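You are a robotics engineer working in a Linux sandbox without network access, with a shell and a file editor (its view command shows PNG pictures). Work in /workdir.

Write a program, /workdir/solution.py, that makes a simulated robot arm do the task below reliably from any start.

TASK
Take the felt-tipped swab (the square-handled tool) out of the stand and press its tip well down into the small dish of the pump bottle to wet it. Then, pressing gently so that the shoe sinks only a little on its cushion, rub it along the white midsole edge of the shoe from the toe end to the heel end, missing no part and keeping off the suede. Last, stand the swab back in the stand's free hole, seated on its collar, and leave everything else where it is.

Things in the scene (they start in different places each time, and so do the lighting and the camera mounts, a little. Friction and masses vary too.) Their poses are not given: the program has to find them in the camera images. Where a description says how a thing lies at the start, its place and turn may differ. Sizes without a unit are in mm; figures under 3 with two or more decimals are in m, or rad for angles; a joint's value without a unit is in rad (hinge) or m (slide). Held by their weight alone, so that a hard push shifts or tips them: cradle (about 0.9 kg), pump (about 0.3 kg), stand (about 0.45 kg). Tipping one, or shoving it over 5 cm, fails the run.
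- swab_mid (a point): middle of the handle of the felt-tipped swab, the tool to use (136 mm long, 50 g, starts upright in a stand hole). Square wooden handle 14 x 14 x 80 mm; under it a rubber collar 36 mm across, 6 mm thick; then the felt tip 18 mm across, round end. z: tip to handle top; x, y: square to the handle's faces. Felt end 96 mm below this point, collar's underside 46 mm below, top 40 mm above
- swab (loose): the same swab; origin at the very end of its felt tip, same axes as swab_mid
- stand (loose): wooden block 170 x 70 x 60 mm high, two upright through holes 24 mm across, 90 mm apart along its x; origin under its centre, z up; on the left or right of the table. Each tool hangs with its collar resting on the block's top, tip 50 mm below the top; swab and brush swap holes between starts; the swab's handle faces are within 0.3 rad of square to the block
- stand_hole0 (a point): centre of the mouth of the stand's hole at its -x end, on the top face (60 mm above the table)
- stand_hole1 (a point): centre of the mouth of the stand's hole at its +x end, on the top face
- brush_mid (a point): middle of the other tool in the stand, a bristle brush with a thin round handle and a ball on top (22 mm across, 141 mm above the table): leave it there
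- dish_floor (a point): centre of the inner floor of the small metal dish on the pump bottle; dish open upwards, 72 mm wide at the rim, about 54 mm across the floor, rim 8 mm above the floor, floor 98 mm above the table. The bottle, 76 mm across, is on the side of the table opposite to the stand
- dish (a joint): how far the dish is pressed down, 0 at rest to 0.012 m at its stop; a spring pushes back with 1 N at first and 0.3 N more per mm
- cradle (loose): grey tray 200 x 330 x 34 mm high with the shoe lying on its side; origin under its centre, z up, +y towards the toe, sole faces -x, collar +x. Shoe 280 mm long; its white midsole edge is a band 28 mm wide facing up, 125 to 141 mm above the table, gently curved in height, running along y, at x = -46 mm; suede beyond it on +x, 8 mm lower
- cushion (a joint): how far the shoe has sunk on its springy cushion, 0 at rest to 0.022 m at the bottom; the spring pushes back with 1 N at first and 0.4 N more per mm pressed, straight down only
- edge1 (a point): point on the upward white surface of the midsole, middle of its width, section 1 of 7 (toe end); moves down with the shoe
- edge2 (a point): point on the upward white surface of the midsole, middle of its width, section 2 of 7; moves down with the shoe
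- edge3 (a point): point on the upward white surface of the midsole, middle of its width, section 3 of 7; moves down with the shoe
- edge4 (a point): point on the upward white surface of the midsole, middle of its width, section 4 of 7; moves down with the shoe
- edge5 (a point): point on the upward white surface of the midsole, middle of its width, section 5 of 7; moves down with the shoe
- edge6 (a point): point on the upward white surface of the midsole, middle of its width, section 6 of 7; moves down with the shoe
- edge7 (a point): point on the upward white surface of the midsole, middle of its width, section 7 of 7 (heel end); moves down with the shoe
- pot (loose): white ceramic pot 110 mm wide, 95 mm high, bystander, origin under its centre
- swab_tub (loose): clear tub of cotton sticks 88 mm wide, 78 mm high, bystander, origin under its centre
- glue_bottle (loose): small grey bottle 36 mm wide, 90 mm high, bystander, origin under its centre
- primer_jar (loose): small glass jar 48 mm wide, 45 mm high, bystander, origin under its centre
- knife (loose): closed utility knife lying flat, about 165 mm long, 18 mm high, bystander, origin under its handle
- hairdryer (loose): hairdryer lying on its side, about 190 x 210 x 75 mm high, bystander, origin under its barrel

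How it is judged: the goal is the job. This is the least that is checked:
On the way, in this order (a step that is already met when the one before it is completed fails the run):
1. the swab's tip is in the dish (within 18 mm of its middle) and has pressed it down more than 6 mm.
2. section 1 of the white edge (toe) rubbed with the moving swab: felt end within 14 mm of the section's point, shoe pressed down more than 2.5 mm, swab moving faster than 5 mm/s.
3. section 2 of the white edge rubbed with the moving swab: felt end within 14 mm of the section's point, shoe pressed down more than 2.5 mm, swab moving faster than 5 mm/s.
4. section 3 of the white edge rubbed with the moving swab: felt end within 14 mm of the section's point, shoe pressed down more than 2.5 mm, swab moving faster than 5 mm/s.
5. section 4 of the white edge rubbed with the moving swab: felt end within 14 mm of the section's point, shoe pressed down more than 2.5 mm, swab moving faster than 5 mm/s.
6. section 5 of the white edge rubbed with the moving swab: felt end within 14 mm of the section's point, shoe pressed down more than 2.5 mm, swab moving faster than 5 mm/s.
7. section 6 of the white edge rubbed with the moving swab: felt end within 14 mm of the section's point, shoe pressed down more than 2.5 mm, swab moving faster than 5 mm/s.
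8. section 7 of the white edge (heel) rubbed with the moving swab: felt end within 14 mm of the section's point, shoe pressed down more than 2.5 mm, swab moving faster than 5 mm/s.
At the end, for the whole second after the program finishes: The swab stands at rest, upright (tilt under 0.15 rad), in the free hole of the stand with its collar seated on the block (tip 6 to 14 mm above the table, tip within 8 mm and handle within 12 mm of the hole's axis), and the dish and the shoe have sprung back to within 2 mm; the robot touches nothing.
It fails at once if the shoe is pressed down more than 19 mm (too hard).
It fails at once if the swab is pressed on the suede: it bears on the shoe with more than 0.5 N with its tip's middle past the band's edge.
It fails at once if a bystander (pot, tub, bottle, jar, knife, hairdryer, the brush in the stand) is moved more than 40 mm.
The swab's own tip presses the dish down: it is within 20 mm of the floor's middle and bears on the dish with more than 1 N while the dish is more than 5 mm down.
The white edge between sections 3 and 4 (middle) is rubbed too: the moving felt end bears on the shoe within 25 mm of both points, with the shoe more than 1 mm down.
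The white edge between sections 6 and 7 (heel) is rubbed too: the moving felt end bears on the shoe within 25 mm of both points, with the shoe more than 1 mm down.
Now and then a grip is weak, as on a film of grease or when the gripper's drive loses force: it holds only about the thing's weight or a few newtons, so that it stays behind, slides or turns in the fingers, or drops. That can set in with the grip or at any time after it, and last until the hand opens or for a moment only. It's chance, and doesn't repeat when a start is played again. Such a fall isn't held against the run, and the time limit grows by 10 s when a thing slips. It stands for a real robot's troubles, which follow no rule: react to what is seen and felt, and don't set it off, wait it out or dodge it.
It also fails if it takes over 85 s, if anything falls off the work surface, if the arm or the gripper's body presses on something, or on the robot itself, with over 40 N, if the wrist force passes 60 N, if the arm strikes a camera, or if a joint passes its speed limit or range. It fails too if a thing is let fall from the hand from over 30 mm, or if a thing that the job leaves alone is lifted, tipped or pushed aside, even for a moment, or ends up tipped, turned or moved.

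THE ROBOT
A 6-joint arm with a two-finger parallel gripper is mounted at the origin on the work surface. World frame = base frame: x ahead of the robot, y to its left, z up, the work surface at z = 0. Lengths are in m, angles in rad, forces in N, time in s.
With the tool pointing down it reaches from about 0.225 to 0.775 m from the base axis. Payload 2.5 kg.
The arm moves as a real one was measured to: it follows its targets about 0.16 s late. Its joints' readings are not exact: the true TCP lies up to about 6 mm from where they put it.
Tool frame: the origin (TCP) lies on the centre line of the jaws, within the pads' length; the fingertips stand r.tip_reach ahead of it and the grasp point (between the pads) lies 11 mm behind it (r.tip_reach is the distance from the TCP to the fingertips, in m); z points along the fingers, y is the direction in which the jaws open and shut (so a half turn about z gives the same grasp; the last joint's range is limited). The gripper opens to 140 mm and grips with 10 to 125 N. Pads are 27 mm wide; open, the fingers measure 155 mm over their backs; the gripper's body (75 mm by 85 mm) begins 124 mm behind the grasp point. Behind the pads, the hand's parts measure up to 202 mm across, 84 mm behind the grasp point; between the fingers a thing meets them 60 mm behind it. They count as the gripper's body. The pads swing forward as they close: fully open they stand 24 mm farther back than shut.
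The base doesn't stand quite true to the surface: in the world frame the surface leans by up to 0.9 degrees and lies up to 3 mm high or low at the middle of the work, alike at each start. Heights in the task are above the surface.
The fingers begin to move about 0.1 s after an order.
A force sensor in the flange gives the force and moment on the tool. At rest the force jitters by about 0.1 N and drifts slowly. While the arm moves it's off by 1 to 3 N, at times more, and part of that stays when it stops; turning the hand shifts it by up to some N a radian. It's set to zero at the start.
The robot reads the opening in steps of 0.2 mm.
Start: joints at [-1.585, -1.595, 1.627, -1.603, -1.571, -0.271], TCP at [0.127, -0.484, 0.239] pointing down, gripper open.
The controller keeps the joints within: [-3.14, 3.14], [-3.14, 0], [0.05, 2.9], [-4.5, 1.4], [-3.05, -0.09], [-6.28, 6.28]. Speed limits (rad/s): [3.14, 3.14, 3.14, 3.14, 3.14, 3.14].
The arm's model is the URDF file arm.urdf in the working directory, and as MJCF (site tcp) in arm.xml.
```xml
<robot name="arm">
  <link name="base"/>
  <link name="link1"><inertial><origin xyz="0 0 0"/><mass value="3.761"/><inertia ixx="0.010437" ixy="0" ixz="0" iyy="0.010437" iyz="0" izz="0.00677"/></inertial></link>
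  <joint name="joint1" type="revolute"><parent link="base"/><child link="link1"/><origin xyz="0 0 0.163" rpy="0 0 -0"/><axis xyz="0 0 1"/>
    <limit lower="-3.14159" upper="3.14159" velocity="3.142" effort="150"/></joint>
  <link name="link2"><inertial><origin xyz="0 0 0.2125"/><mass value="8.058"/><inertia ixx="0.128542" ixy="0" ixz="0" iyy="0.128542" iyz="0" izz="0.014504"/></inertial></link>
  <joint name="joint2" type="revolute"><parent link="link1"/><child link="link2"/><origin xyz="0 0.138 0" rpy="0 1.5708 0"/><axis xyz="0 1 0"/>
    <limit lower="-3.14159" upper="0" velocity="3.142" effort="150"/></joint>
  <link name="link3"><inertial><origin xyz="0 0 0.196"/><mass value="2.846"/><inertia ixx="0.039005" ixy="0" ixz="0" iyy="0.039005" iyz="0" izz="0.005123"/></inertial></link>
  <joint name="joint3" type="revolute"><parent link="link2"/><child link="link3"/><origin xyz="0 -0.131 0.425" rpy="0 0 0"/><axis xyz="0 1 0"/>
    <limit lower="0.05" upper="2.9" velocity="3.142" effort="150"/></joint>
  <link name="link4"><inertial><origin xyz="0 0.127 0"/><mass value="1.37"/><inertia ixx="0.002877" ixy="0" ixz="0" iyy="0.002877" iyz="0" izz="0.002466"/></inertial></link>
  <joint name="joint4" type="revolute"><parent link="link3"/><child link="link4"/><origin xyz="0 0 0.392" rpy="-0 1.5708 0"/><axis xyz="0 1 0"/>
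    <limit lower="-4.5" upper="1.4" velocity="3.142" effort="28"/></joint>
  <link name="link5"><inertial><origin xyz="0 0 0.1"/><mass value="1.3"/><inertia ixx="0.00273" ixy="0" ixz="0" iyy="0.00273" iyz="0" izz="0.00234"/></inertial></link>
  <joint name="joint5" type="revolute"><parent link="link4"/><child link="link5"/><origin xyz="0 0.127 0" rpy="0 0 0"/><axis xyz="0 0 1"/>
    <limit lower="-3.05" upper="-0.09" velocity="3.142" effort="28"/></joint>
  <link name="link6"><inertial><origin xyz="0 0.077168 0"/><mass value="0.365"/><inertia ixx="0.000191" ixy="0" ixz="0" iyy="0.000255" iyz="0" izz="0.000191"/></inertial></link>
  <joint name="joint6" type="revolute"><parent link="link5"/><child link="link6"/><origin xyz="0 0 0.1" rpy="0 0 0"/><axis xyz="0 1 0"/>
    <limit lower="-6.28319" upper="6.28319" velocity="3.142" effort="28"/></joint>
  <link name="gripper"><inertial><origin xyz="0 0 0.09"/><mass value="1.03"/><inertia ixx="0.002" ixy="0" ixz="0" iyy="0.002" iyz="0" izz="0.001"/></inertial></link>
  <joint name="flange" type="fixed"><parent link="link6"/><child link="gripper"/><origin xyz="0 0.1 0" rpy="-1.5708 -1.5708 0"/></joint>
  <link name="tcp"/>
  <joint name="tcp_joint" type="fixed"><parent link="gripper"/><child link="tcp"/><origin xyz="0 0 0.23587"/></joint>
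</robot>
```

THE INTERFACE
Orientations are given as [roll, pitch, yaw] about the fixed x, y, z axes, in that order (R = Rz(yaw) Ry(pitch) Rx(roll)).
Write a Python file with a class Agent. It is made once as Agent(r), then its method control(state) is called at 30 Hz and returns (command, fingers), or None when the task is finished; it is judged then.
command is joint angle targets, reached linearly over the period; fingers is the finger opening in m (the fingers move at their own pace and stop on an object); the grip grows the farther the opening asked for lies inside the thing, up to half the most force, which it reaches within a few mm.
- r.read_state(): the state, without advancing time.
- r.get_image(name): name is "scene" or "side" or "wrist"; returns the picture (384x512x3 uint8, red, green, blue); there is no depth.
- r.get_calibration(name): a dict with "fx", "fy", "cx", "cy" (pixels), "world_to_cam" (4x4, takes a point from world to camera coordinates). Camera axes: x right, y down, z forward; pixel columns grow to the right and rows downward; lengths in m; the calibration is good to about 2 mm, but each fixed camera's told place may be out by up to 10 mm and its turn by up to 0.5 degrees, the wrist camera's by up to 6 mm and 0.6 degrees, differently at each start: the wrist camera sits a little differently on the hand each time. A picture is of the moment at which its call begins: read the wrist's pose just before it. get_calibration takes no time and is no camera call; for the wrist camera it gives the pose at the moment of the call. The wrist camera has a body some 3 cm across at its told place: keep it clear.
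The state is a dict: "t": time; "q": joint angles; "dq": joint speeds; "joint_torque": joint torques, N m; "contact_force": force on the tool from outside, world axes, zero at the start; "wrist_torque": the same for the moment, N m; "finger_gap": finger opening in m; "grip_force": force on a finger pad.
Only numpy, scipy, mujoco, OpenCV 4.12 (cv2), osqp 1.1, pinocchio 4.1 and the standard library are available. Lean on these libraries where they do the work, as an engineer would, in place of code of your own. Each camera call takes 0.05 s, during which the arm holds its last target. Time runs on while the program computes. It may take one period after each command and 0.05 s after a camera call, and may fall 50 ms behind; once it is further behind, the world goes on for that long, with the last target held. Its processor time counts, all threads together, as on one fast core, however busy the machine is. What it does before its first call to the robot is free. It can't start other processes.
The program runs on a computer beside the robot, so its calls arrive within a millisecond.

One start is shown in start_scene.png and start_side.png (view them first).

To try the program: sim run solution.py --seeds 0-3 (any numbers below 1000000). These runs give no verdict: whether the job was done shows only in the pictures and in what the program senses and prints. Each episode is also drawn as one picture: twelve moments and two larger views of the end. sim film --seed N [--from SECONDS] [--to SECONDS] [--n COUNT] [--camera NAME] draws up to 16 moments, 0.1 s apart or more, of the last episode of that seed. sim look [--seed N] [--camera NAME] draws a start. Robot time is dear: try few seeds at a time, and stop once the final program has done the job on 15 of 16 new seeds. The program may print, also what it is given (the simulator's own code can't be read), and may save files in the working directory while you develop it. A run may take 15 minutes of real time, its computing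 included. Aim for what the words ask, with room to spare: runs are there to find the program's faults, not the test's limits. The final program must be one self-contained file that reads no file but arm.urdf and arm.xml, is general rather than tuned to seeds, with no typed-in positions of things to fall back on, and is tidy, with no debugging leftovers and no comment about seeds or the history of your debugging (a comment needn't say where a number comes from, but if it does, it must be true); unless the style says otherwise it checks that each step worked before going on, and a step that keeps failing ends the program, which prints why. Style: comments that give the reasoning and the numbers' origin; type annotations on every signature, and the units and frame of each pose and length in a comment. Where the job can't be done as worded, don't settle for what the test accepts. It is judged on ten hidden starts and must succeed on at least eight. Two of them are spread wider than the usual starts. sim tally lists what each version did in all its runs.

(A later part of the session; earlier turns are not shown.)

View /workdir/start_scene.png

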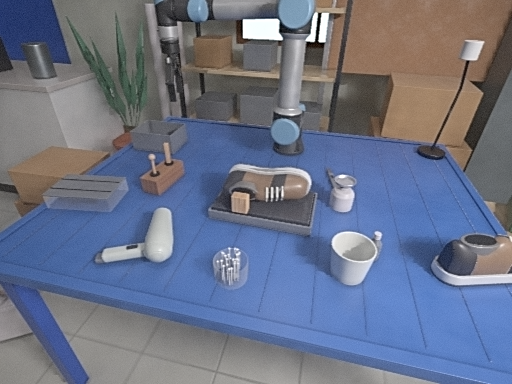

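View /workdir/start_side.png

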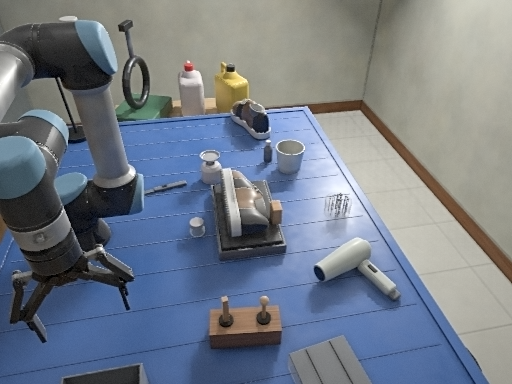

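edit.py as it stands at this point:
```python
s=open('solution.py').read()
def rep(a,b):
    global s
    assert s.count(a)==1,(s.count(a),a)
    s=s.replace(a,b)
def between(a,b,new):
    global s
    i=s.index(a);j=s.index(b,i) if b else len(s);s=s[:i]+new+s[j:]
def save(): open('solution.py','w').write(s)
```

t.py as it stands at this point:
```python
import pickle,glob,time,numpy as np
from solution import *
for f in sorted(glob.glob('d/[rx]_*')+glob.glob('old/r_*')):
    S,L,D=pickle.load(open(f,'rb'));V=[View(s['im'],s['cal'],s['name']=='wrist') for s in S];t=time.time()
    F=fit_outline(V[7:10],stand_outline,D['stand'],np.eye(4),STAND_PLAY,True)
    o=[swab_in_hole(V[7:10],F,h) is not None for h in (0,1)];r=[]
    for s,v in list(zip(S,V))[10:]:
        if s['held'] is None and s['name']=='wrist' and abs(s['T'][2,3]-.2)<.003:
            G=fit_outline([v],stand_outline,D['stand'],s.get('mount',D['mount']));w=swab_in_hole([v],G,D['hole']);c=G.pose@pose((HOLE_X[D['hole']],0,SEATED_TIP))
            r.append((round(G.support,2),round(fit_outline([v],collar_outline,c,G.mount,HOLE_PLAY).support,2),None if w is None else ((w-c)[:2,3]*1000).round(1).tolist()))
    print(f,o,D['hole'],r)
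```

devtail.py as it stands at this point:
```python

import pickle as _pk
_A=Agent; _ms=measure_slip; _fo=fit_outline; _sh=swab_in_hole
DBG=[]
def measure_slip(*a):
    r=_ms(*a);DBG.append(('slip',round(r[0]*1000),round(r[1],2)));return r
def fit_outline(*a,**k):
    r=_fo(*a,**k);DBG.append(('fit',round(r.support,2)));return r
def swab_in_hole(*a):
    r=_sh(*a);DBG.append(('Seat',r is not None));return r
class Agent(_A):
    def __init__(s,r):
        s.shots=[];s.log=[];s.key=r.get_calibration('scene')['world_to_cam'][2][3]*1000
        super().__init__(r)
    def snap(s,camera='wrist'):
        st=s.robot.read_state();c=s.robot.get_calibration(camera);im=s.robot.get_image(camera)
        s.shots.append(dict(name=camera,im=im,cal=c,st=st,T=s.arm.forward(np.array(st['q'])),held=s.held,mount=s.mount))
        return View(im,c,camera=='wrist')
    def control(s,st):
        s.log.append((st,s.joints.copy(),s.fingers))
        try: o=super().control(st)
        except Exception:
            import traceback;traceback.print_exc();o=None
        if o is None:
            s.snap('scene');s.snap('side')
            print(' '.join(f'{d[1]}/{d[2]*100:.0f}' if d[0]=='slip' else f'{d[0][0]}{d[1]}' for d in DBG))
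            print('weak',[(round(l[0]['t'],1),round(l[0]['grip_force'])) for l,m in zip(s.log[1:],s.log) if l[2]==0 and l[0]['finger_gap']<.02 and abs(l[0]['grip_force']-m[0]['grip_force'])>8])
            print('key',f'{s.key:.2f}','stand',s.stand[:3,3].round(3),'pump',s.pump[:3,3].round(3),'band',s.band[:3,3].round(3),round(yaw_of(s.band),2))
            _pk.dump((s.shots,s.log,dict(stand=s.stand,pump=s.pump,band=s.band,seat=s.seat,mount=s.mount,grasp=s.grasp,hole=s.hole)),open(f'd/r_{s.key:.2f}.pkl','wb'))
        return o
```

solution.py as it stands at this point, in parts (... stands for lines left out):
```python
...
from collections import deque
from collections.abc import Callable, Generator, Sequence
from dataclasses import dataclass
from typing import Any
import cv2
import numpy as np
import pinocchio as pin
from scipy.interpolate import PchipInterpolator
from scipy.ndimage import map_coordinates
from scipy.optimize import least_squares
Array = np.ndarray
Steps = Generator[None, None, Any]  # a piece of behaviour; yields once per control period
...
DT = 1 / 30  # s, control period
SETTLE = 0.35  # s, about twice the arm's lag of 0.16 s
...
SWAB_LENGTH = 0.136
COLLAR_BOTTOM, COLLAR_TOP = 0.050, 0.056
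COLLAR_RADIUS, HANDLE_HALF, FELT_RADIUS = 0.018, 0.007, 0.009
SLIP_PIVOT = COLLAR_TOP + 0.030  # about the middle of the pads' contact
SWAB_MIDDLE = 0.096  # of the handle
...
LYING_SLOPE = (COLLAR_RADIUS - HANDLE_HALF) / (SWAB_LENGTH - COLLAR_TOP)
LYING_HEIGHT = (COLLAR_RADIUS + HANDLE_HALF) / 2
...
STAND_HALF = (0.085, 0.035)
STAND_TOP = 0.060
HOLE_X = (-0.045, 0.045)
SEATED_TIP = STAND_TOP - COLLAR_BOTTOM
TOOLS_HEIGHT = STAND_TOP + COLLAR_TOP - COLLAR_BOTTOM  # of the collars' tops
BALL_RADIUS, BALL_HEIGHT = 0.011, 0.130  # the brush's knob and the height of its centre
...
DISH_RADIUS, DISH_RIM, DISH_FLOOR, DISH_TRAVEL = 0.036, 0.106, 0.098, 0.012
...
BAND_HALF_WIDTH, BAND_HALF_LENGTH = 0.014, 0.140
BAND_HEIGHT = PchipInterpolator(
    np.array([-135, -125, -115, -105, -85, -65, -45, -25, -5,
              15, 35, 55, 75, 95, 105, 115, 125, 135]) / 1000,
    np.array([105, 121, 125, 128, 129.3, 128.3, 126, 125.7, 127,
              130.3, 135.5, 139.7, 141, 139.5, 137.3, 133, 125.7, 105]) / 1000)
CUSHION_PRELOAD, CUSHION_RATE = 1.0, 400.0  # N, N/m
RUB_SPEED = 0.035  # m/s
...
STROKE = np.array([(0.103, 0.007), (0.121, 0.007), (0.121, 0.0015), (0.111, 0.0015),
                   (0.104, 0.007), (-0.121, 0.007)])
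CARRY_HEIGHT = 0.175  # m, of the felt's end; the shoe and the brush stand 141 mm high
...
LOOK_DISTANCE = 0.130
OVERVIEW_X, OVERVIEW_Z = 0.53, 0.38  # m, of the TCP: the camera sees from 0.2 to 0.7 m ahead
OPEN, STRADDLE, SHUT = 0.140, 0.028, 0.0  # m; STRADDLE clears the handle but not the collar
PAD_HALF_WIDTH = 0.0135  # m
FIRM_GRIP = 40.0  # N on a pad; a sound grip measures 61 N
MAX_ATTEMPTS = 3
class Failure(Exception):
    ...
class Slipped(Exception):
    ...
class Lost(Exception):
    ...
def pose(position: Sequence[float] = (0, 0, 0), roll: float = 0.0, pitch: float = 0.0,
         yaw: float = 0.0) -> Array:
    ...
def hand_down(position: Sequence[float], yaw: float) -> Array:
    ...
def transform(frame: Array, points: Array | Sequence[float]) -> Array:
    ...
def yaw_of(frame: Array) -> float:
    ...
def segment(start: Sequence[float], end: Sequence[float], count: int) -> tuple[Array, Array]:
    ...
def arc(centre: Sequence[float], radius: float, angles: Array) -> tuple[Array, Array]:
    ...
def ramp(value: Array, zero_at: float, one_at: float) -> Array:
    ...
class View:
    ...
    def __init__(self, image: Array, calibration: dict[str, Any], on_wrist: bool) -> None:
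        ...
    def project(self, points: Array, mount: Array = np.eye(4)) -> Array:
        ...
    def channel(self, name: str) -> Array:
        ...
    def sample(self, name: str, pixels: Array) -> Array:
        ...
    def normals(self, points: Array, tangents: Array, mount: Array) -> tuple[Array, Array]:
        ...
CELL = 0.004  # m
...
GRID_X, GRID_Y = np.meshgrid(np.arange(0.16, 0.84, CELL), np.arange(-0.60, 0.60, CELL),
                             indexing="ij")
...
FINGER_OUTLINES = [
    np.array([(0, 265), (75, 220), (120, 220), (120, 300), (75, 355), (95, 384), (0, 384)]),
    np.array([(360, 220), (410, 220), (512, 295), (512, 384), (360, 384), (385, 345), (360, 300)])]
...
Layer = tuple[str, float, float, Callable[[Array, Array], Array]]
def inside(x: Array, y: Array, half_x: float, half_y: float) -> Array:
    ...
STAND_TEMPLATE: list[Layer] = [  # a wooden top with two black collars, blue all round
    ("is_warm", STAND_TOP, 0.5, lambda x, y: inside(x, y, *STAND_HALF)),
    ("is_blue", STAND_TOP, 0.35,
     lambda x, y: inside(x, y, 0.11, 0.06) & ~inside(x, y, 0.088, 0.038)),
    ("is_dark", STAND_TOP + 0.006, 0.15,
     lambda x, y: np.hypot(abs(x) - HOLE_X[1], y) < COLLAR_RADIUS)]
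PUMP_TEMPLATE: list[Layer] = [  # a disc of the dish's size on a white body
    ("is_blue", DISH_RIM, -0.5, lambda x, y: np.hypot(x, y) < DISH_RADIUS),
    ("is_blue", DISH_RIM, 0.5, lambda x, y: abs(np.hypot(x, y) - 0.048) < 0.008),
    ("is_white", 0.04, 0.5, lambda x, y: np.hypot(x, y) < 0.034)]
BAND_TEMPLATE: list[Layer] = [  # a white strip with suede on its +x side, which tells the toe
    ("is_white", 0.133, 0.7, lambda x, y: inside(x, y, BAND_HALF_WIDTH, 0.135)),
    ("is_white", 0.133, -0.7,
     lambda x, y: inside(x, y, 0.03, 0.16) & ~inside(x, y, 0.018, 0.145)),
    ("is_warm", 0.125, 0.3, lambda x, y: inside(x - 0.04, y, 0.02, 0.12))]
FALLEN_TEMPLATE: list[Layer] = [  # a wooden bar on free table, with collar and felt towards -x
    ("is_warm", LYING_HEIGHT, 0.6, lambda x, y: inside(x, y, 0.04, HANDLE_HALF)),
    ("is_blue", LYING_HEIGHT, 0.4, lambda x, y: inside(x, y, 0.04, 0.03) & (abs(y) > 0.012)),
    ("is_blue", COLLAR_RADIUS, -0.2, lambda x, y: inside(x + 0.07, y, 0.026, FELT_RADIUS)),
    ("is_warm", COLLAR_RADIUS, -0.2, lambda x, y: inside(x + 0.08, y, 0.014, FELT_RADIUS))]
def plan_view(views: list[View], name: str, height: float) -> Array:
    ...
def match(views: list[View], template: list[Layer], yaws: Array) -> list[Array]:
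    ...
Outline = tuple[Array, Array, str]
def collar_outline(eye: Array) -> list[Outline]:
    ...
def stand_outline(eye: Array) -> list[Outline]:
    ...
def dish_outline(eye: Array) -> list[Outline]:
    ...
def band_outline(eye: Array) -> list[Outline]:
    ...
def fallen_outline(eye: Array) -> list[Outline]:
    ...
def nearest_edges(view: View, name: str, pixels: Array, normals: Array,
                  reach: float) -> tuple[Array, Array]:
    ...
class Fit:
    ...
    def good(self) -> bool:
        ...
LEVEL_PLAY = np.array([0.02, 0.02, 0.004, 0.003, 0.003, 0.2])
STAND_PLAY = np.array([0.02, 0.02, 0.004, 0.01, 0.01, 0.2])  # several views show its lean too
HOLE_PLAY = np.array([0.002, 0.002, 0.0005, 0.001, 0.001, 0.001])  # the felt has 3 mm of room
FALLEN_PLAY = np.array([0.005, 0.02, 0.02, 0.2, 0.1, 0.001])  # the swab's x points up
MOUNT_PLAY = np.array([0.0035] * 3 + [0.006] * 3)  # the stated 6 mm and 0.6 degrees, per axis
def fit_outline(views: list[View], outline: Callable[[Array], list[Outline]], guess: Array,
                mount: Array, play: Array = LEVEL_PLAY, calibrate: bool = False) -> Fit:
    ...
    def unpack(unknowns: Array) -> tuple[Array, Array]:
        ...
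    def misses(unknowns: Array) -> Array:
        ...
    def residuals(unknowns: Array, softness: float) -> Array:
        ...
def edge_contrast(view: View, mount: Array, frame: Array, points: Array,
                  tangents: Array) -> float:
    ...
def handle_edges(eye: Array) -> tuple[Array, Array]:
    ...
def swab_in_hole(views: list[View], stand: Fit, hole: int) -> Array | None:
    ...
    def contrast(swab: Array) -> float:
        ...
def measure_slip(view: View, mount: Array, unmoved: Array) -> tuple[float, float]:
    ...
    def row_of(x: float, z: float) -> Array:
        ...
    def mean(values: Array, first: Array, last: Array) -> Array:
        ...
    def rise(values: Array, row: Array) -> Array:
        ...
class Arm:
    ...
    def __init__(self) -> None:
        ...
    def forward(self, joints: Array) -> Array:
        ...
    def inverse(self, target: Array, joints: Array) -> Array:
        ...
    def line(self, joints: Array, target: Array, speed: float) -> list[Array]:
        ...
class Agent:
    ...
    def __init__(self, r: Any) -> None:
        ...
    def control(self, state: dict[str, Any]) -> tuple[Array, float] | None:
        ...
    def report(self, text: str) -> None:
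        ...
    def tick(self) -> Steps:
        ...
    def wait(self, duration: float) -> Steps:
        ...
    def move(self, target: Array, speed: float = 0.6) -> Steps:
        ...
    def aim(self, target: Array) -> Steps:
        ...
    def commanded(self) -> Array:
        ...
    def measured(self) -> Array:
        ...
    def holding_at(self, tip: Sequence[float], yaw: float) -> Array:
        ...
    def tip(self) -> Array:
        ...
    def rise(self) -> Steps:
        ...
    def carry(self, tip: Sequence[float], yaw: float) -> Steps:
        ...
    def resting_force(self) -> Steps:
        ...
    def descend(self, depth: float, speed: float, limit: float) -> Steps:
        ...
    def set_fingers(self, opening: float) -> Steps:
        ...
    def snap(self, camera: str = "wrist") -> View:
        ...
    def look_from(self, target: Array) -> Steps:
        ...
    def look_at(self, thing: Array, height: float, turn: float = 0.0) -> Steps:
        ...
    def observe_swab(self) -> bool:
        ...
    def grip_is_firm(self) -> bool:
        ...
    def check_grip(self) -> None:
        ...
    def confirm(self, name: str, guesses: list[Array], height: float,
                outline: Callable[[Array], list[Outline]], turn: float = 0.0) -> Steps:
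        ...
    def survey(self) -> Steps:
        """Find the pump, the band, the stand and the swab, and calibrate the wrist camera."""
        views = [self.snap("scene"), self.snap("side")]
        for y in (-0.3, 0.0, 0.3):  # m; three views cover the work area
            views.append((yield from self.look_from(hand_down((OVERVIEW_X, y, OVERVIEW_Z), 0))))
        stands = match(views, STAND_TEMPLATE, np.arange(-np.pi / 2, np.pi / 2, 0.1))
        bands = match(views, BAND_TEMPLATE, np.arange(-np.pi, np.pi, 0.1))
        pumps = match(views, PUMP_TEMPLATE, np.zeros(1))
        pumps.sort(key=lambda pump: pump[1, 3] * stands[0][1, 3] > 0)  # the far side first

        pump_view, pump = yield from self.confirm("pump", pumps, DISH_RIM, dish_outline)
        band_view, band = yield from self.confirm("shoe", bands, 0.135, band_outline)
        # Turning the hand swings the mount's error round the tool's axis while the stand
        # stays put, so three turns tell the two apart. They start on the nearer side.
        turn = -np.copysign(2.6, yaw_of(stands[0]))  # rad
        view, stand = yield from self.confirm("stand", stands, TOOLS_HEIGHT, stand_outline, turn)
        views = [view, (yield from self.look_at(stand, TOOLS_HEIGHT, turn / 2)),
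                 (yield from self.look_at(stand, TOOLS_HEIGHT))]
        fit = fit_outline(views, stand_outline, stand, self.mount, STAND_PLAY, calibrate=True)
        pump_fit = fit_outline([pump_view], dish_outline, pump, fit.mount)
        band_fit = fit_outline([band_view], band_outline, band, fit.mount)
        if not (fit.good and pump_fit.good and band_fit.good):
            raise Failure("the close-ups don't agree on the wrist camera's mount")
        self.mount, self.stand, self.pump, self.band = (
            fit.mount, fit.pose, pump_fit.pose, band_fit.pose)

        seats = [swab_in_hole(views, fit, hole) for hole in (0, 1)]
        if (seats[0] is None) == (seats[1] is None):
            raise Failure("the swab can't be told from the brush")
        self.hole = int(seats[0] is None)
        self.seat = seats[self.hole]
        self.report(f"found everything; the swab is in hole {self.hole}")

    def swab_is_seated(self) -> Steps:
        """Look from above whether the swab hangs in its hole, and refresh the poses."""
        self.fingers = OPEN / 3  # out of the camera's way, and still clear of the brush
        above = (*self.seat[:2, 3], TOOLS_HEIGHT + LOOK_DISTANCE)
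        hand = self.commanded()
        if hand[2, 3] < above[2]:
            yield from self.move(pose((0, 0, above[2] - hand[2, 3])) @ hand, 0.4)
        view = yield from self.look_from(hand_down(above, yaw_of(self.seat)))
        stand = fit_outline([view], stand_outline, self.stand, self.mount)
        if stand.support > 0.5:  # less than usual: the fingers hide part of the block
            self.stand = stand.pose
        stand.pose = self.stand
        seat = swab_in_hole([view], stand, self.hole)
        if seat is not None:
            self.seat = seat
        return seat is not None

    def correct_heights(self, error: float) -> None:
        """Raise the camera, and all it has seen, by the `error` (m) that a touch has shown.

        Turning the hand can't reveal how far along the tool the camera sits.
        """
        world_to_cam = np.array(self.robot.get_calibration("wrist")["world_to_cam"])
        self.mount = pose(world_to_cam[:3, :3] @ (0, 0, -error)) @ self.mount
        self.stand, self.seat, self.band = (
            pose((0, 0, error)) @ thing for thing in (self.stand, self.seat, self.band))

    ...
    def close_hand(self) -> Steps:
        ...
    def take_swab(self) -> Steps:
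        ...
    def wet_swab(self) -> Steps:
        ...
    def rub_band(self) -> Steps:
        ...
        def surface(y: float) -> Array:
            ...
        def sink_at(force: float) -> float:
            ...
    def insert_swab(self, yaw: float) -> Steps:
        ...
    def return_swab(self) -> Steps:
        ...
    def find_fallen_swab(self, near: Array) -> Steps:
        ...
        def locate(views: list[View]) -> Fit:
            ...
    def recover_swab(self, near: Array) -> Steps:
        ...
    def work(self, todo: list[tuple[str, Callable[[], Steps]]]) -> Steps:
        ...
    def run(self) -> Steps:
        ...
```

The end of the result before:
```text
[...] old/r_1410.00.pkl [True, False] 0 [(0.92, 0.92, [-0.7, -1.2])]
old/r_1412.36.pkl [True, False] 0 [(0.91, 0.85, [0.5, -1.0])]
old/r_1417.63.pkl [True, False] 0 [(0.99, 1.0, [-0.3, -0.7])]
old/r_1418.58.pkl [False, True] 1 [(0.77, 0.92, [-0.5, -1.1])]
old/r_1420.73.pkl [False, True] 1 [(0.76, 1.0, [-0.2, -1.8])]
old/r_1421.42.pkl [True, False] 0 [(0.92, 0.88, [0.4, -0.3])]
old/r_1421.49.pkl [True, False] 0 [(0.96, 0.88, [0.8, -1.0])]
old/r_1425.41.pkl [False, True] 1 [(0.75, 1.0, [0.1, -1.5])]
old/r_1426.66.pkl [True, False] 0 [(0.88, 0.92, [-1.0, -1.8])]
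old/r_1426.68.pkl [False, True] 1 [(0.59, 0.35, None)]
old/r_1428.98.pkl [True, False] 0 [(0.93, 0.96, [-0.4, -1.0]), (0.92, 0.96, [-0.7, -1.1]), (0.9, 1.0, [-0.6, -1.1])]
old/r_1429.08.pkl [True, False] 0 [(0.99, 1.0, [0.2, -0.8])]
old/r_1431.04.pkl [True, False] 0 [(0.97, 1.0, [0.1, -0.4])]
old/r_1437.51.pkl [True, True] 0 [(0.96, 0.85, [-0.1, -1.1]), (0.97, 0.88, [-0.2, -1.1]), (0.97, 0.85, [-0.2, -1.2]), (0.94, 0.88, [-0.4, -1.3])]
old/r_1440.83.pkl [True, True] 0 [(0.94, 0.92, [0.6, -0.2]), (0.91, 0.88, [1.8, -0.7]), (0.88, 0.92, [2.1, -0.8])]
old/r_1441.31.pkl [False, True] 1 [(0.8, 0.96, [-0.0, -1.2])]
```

```bash
cd /workdir; python - <<'E'
from edit import *
between("def swab_in_hole(","def measure_slip",'''def swab_in_hole(views: list[View], stand: Fit, hole: int) -> tuple[Array, float]:
    """A swab's likeliest pose (world) in a hole, and by how much it beats the brush's ball."""
    def contrast(swab: Array) -> float:
        """How well the handle's edges show at this pose (world)."""
        return np.mean([edge_contrast(view, stand.mount, swab, *handle_edges(
            transform(np.linalg.inv(swab), view.eye))) for view in views])

    centred = stand.pose @ pose((HOLE_X[hole], 0, SEATED_TIP))
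    collar = fit_outline(views, collar_outline, centred, stand.mount, HOLE_PLAY).pose
    swab = max((collar @ pose(yaw=turn) for turn in np.arange(-np.pi / 4, np.pi / 4, 0.04)),
               key=contrast)
    ball = arc((0, 0, BALL_HEIGHT - SEATED_TIP), BALL_RADIUS, np.linspace(0, 2 * np.pi, 24))
    as_brush = np.mean([edge_contrast(view, stand.mount, centred, *ball) for view in views])
    return swab, float(contrast(swab) - as_brush)


def hole_is_covered(view: View, stand: Fit, hole: int) -> bool:
    """Whether a collar hides the wood between a hole's rim (12 mm) and its own (18 mm)."""
    eye = transform(np.linalg.inv(stand.pose), view.eye)
    angles = np.arctan2(eye[1], eye[0] - HOLE_X[hole]) + np.linspace(-1.5, 1.5, 15)
    ring, _ = arc((HOLE_X[hole], 0, STAND_TOP), 0.015, angles)
    pixels = view.project(transform(stand.pose, ring), stand.mount)
    return bool(view.sample("hue", pixels).mean() < 0.1)  # the block's wood measures about 0.2


''')
between("        seats = [swab_in_hole","        self.report(f\"found",'''        seats, leads = zip(*(swab_in_hole(views, fit, hole) for hole in (0, 1)))
        self.hole = int(np.argmax(leads))
        if leads[self.hole] < 0:
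            raise Failure("neither tool in the stand has a square handle")
        self.seat = seats[self.hole]
''')
between("        if stand.support > 0.5","    def correct_heights",'''        if stand.support < 0.45:  # less than usual is asked, as the fingers hide part of it
            raise Failure("the stand is no longer where it was")
        self.stand = stand.pose
        if not hole_is_covered(view, stand, self.hole):
            return False
        self.seat, _ = swab_in_hole([view], stand, self.hole)
        return True

''')
save()
s=open('devtail.py').read()
s=s.replace("('Seat',r is not None)","('lead',round(r[1],2))")
open('devtail.py','w').write(s)
E
cat > t.py <<'E'
import pickle,glob,time,numpy as np
import solution
from solution import *
for f in sorted(glob.glob('d/[rx]_*')+glob.glob('old/r_*')):
    S,L,D=pickle.load(open(f,'rb'));V=[View(s['im'],s['cal'],s['name']=='wrist') for s in S];t=time.time()
    F=fit_outline(V[7:10],stand_outline,D['stand'],np.eye(4),STAND_PLAY,True)
    o=[round(swab_in_hole(V[7:10],F,h)[1],1) for h in (0,1)];r=[]
    for s,v in list(zip(S,V))[10:]:
        if s['held'] is None and s['name']=='wrist' and abs(s['T'][2,3]-.2)<.003:
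            G=fit_outline([v],stand_outline,D['stand'],s.get('mount',D['mount']))
            sm=v.sample;got=[];v.sample=lambda n,p:(got.append(sm(n,p)),got[-1])[1]
            r.append((hole_is_covered(v,G,D['hole']),round(float(got[-1].mean()),2)))
    print(f,o,D['hole'],r)
E
python t.py
```

```text
d/r_1405.23.pkl [1.4, -1.8] 0 [(True, 0.05)]
d/r_1411.58.pkl [-1.6, 1.6] 1 [(True, 0.02)]
d/r_1411.79.pkl [0.5, -0.2] 0 [(True, 0.04)]
d/r_1424.98.pkl [-1.3, 1.9] 1 [(True, 0.03)]
d/r_1430.97.pkl [-0.6, 1.2] 1 [(True, 0.03)]
d/r_1434.56.pkl [-1.8, 2.2] 1 [(True, 0.02)]
d/r_1438.67.pkl [1.1, -1.0] 0 [(True, 0.02)]
d/r_1441.34.pkl [-1.3, 1.1] 1 [(True, 0.01)]
d/x_1415.83.pkl [-1.3, 2.5] 1 [(False, 0.17)]
d/x_1421.39.pkl [1.9, -1.6] 0 [(False, 0.15)]
d/x_1434.70.pkl [1.3, -1.2] 0 [(False, 0.19)]
old/r_1407.73.pkl [-2.0, 3.0] 1 [(True, 0.05), (True, 0.05), (True, 0.05), (True, 0.04)]
old/r_1407.75.pkl [1.7, -1.0] 0 [(True, 0.04), (True, 0.04)]
old/r_1410.00.pkl [2.1, -1.8] 0 [(True, 0.03)]
old/r_1412.36.pkl [1.1, -1.2] 0 [(True, 0.03)]
old/r_1417.63.pkl [1.3, -0.6] 0 [(True, 0.02)]
old/r_1418.58.pkl [-0.9, 1.7] 1 [(True, 0.03)]
old/r_1420.73.pkl [-1.9, 2.3] 1 [(True, 0.02)]
old/r_1421.42.pkl [2.0, -1.0] 0 [(True, 0.01)]
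old/r_1421.49.pkl [0.9, -0.8] 0 [(True, 0.02)]
old/r_1425.41.pkl [-1.0, 1.4] 1 [(True, 0.04)]
old/r_1426.66.pkl [1.4, -1.0] 0 [(True, 0.05)]
old/r_1426.68.pkl [-1.5, 2.0] 1 [(False, 0.16)]
old/r_1428.98.pkl [1.9, -1.7] 0 [(True, 0.02), (True, 0.03), (True, 0.02)]
old/r_1429.08.pkl [1.7, -1.4] 0 [(True, 0.04)]
old/r_1431.04.pkl [1.6, -1.2] 0 [(True, 0.06)]
old/r_1437.51.pkl [1.3, -1.9] 0 [(True, 0.04), (True, 0.04), (True, 0.04), (True, 0.05)]
old/r_1440.83.pkl [1.3, -1.2] 0 [(True, 0.03), (True, 0.03), (True, 0.03)]
old/r_1441.31.pkl [-0.8, 1.6] 1 [(True, 0.04)]
```

```bash
cd /workdir; python - <<'E'
from edit import *
rep('''    swab = max((collar @ pose(yaw=turn) for turn in np.arange(-np.pi / 4, np.pi / 4, 0.04)),
               key=contrast)
''','''    # Shadows can pull the collar's fit aside, so the handle has the last word.
    swab = max((place @ pose(yaw=turn) for place in (centred, collar)
                for turn in np.arange(-np.pi / 4, np.pi / 4, 0.04)), key=contrast)
''')
rep("# the block's wood measures about 0.2","# measured: collar 0.04, wood 0.17")
save()
E
python t.py | cut -c1-40 | paste - - -; cat > drop.py <<'E'

class Agent(Agent):
    tl=None;did=False
    def control(s,st):
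        o=super().control(st)
        if o is not None and s.held is not None and not s.did:
            if s.tl is None:s.tl=st['t']
            if st['t']-s.tl>DROP(s.key):
                s.cnt=getattr(s,'cnt',0)+1
                if s.cnt>10:s.did=True
                return o[0],0.018
        return o
DROP=lambda k:[1.5,1.8,2.9,1.65,3.1][int(k*100)%5]
E
cat solution.py devtail.py drop.py | sed "s#d/r_#d/x_#" > dev.py; sim run dev.py --seeds 30,31,34,35,36 | grep -v -e printed
```

```text
d/r_1405.23.pkl [1.6, -1.0] 0 [(True, 0.	d/r_1411.58.pkl [-1.6, 1.6] 1 [(True, 0.	d/r_1411.79.pkl [1.0, -0.2] 0 [(True, 0.
d/r_1424.98.pkl [-1.3, 1.9] 1 [(True, 0.	d/r_1430.97.pkl [-0.5, 1.6] 1 [(True, 0.	d/r_1434.56.pkl [-1.8, 2.3] 1 [(True, 0.
d/r_1438.67.pkl [1.2, -1.0] 0 [(True, 0.	d/r_1441.34.pkl [-1.3, 1.4] 1 [(True, 0.	d/x_1415.83.pkl [-1.3, 2.5] 1 [(False, 0
d/x_1421.39.pkl [2.0, -1.6] 0 [(False, 0	d/x_1434.70.pkl [1.4, -1.1] 0 [(False, 0	old/r_1407.73.pkl [-2.0, 3.1] 1 [(True, 
old/r_1407.75.pkl [1.7, -1.0] 0 [(True, 	old/r_1410.00.pkl [2.3, -1.8] 0 [(True, 	old/r_1412.36.pkl [1.4, -1.1] 0 [(True, 
old/r_1417.63.pkl [1.4, -0.6] 0 [(True, 	old/r_1418.58.pkl [-0.9, 1.7] 1 [(True, 	old/r_1420.73.pkl [-1.9, 2.4] 1 [(True, 
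old/r_1421.42.pkl [2.4, -1.0] 0 [(True, 	old/r_1421.49.pkl [1.3, -0.7] 0 [(True, 	old/r_1425.41.pkl [-1.0, 1.4] 1 [(True, 
old/r_1426.66.pkl [1.8, -1.0] 0 [(True, 	old/r_1426.68.pkl [-1.5, 2.2] 1 [(False,	old/r_1428.98.pkl [1.9, -1.7] 0 [(True, 
old/r_1429.08.pkl [1.7, -1.4] 0 [(True, 	old/r_1431.04.pkl [1.8, -1.2] 0 [(True, 	old/r_1437.51.pkl [1.5, -1.3] 0 [(True, 
old/r_1440.83.pkl [1.4, -0.9] 0 [(True, 	old/r_1441.31.pkl [-0.8, 1.6] 1 [(True, 	
seed 30: ran (28.77 s, 2.88 s of it while the program computed)
  peaks (forces smoothed over 0.04 s; joint_speed as a share of its limit): {'wrist_N': 12.2, 'joint_speed': 0.74}
     12.7 s: found everything; the swab is in hole 1
     16.1 s: the grip is weak, 7 N
     19.1 s: the swab has left the fingers
    Stopped at 26.8 s: the swab has fallen, and doesn't lie free on the table
    f0.88 f1.0 f0.95 f0.97 f0.87 f1.0 f0.95 l-0.89 f0.92 l2.65 -4/0 f0.61 f0.22 f0.48 f0.48
    weak [(15.7, 61), (16.0, 19), (16.0, 9), (16.5, 61), (18.7, 0)]
    key 1415.83 stand [ 0.482 -0.314  0.003] pump [ 0.454  0.308 -0.   ] band [ 0.453 -0.019 -0.001] 0.04
seed 31: ran (46.21 s, 1.77 s of it while the program computed)
  peaks (forces smoothed over 0.04 s; joint_speed as a share of its limit): {'wrist_N': 17.43, 'joint_speed': 0.74}
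     13.1 s: found everything; the swab is in hole 0
     20.2 s: the swab has slid 18 mm and turned 0.00 rad
     20.2 s: taking the swab back for a fresh grip
     20.6 s: the swab has slid 52 mm and turned 0.00 rad
     20.7 s: the swab has left the fingers
     39.6 s: the swab missed the hole
     41.2 s: the swab missed the hole
     42.9 s: the swab missed the hole
     44.5 s: the swab missed the hole
    Stopped at 44.8 s: the swab would not go into its hole
    f1.0 f1.0 f0.94 f0.96 f1.0 f1.0 f0.94 l2.1 f0.91 l-1.07 2/-2 18/0 52/0 f1.0 f1.0
    weak [(16.5, 34), (16.5, 61), (20.2, 0), (31.6, 64), (33.8, 20), (33.8, 5), (33.9, 67)]
    key 1421.39 stand [ 0.409  0.288 -0.002] pump [ 0.379 -0.363 -0.   ] band [ 0.538 -0.001  0.001] -0.03
seed 34: ran (73.86 s, 1.69 s of it while the program computed)
  peaks (forces smoothed over 0.04 s; joint_speed as a share of its limit): {'wrist_N': 15.58, 'joint_speed': 0.74}
     11.8 s: found everything; the swab is in hole 0
     19.0 s: the swab has slid 18 mm and turned 0.00 rad
     19.0 s: taking the swab back for a fresh grip
     19.4 s: the swab has slid 68 mm and turned -0.14 rad
     19.5 s: the swab has left the fingers
     52.2 s: the dish pushes back with 4.1 N
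     65.1 s: the shoe sank 4.7 to 7.6 mm
     72.4 s: done
    f1.0 f1.0 f0.98 f0.98 f1.0 f1.0 f1.0 l2.24 f0.99 l-1.13 2/0 18/0 68/-14 f0.86 f0.88 f0.88 f1.0 l2.21 0/-2 2/-2 2/-2 2/-2 2/-2 2/-2 2/-2 2/-2 2/-2 2/-2 2/-2 2/-2 2/-2 2/-2 2/-2 2/-2 2/-2 2/-2 2/-2 0/-2 f1.0 f1.0 l2.9
    weak [(15.3, 61), (19.0, 0), (29.9, 64), (37.0, 26), (37.0, 9), (37.1, 43), (37.2, 67), (44.7, 61)]
    key 1417.05 stand [ 0.44  -0.269  0.   ] pump [ 0.445  0.378 -0.   ] band [ 0.458  0.036 -0.002] 0.06
seed 35: ran (23.57 s, 2.01 s of it while the program computed)
  peaks (forces smoothed over 0.04 s; joint_speed as a share of its limit): {'wrist_N': 9.03, 'joint_speed': 0.73}
     11.9 s: found everything; the swab is in hole 1
     17.5 s: the swab has left the fingers
    Stopped at 21.8 s: the swab has fallen, and doesn't lie free on the table
    f0.97 f1.0 f0.97 f0.97 f0.97 f1.0 f0.96 l-1.16 f0.99 l1.71 2/0 f0.5 f0.23 f0.5
    weak [(14.8, 61), (17.1, 0)]
    key 1431.13 stand [ 0.453 -0.432  0.003] pump [ 0.514  0.254 -0.   ] band [ 0.494 -0.094 -0.   ] 0.19
seed 36: ran (74.72 s, 1.72 s of it while the program computed)
  peaks (forces smoothed over 0.04 s; joint_speed as a share of its limit): {'wrist_N': 13.87, 'joint_speed': 0.77}
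     13.2 s: found everything; the swab is in hole 1
     18.8 s: the swab has left the fingers
     43.8 s: the grip is weak, 10 N
     44.6 s: the grip is weak, 10 N
     52.1 s: the dish pushes back with 3.9 N
     65.2 s: the shoe sank 4.9 to 7.6 mm
     73.3 s: done
    f0.97 f1.0 f0.91 f0.9 f0.97 f1.0 f0.79 l-1.22 f0.82 l2.21 -2/-1 f1.0 f1.0 f0.71 f0.85 l2.14 -2/0 -2/0 -2/0 -2/-1 -2/0 -2/-1 -2/0 -2/-1 -2/-1 -2/-1 -2/-1 -2/0 -2/-1 -2/0 -2/-1 -2/-1 -2/-1 -2/0 -2/0 -2/0 f0.68 f0.96 l4.3
    weak [(16.4, 61), (18.4, 0), (28.9, 63), (43.4, 61), (43.6, 19), (44.2, 61), (44.5, 33), (44.6, 10), (44.9, 61)]
    key 1423.20 stand [ 0.461  0.308 -0.001] pump [ 0.492 -0.307 -0.   ] band [ 0.602 -0.052  0.001] -0.05
seed 30 drawn, picture: /workdir/pics/film_52_30.png
seed 31 drawn, picture: /workdir/pics/film_52_31.png
seed 34 drawn, picture: /workdir/pics/film_52_34.png
seed 35 drawn, picture: /workdir/pics/film_52_35.png
seed 36 drawn, picture: /workdir/pics/film_52_36.png
5 run
```

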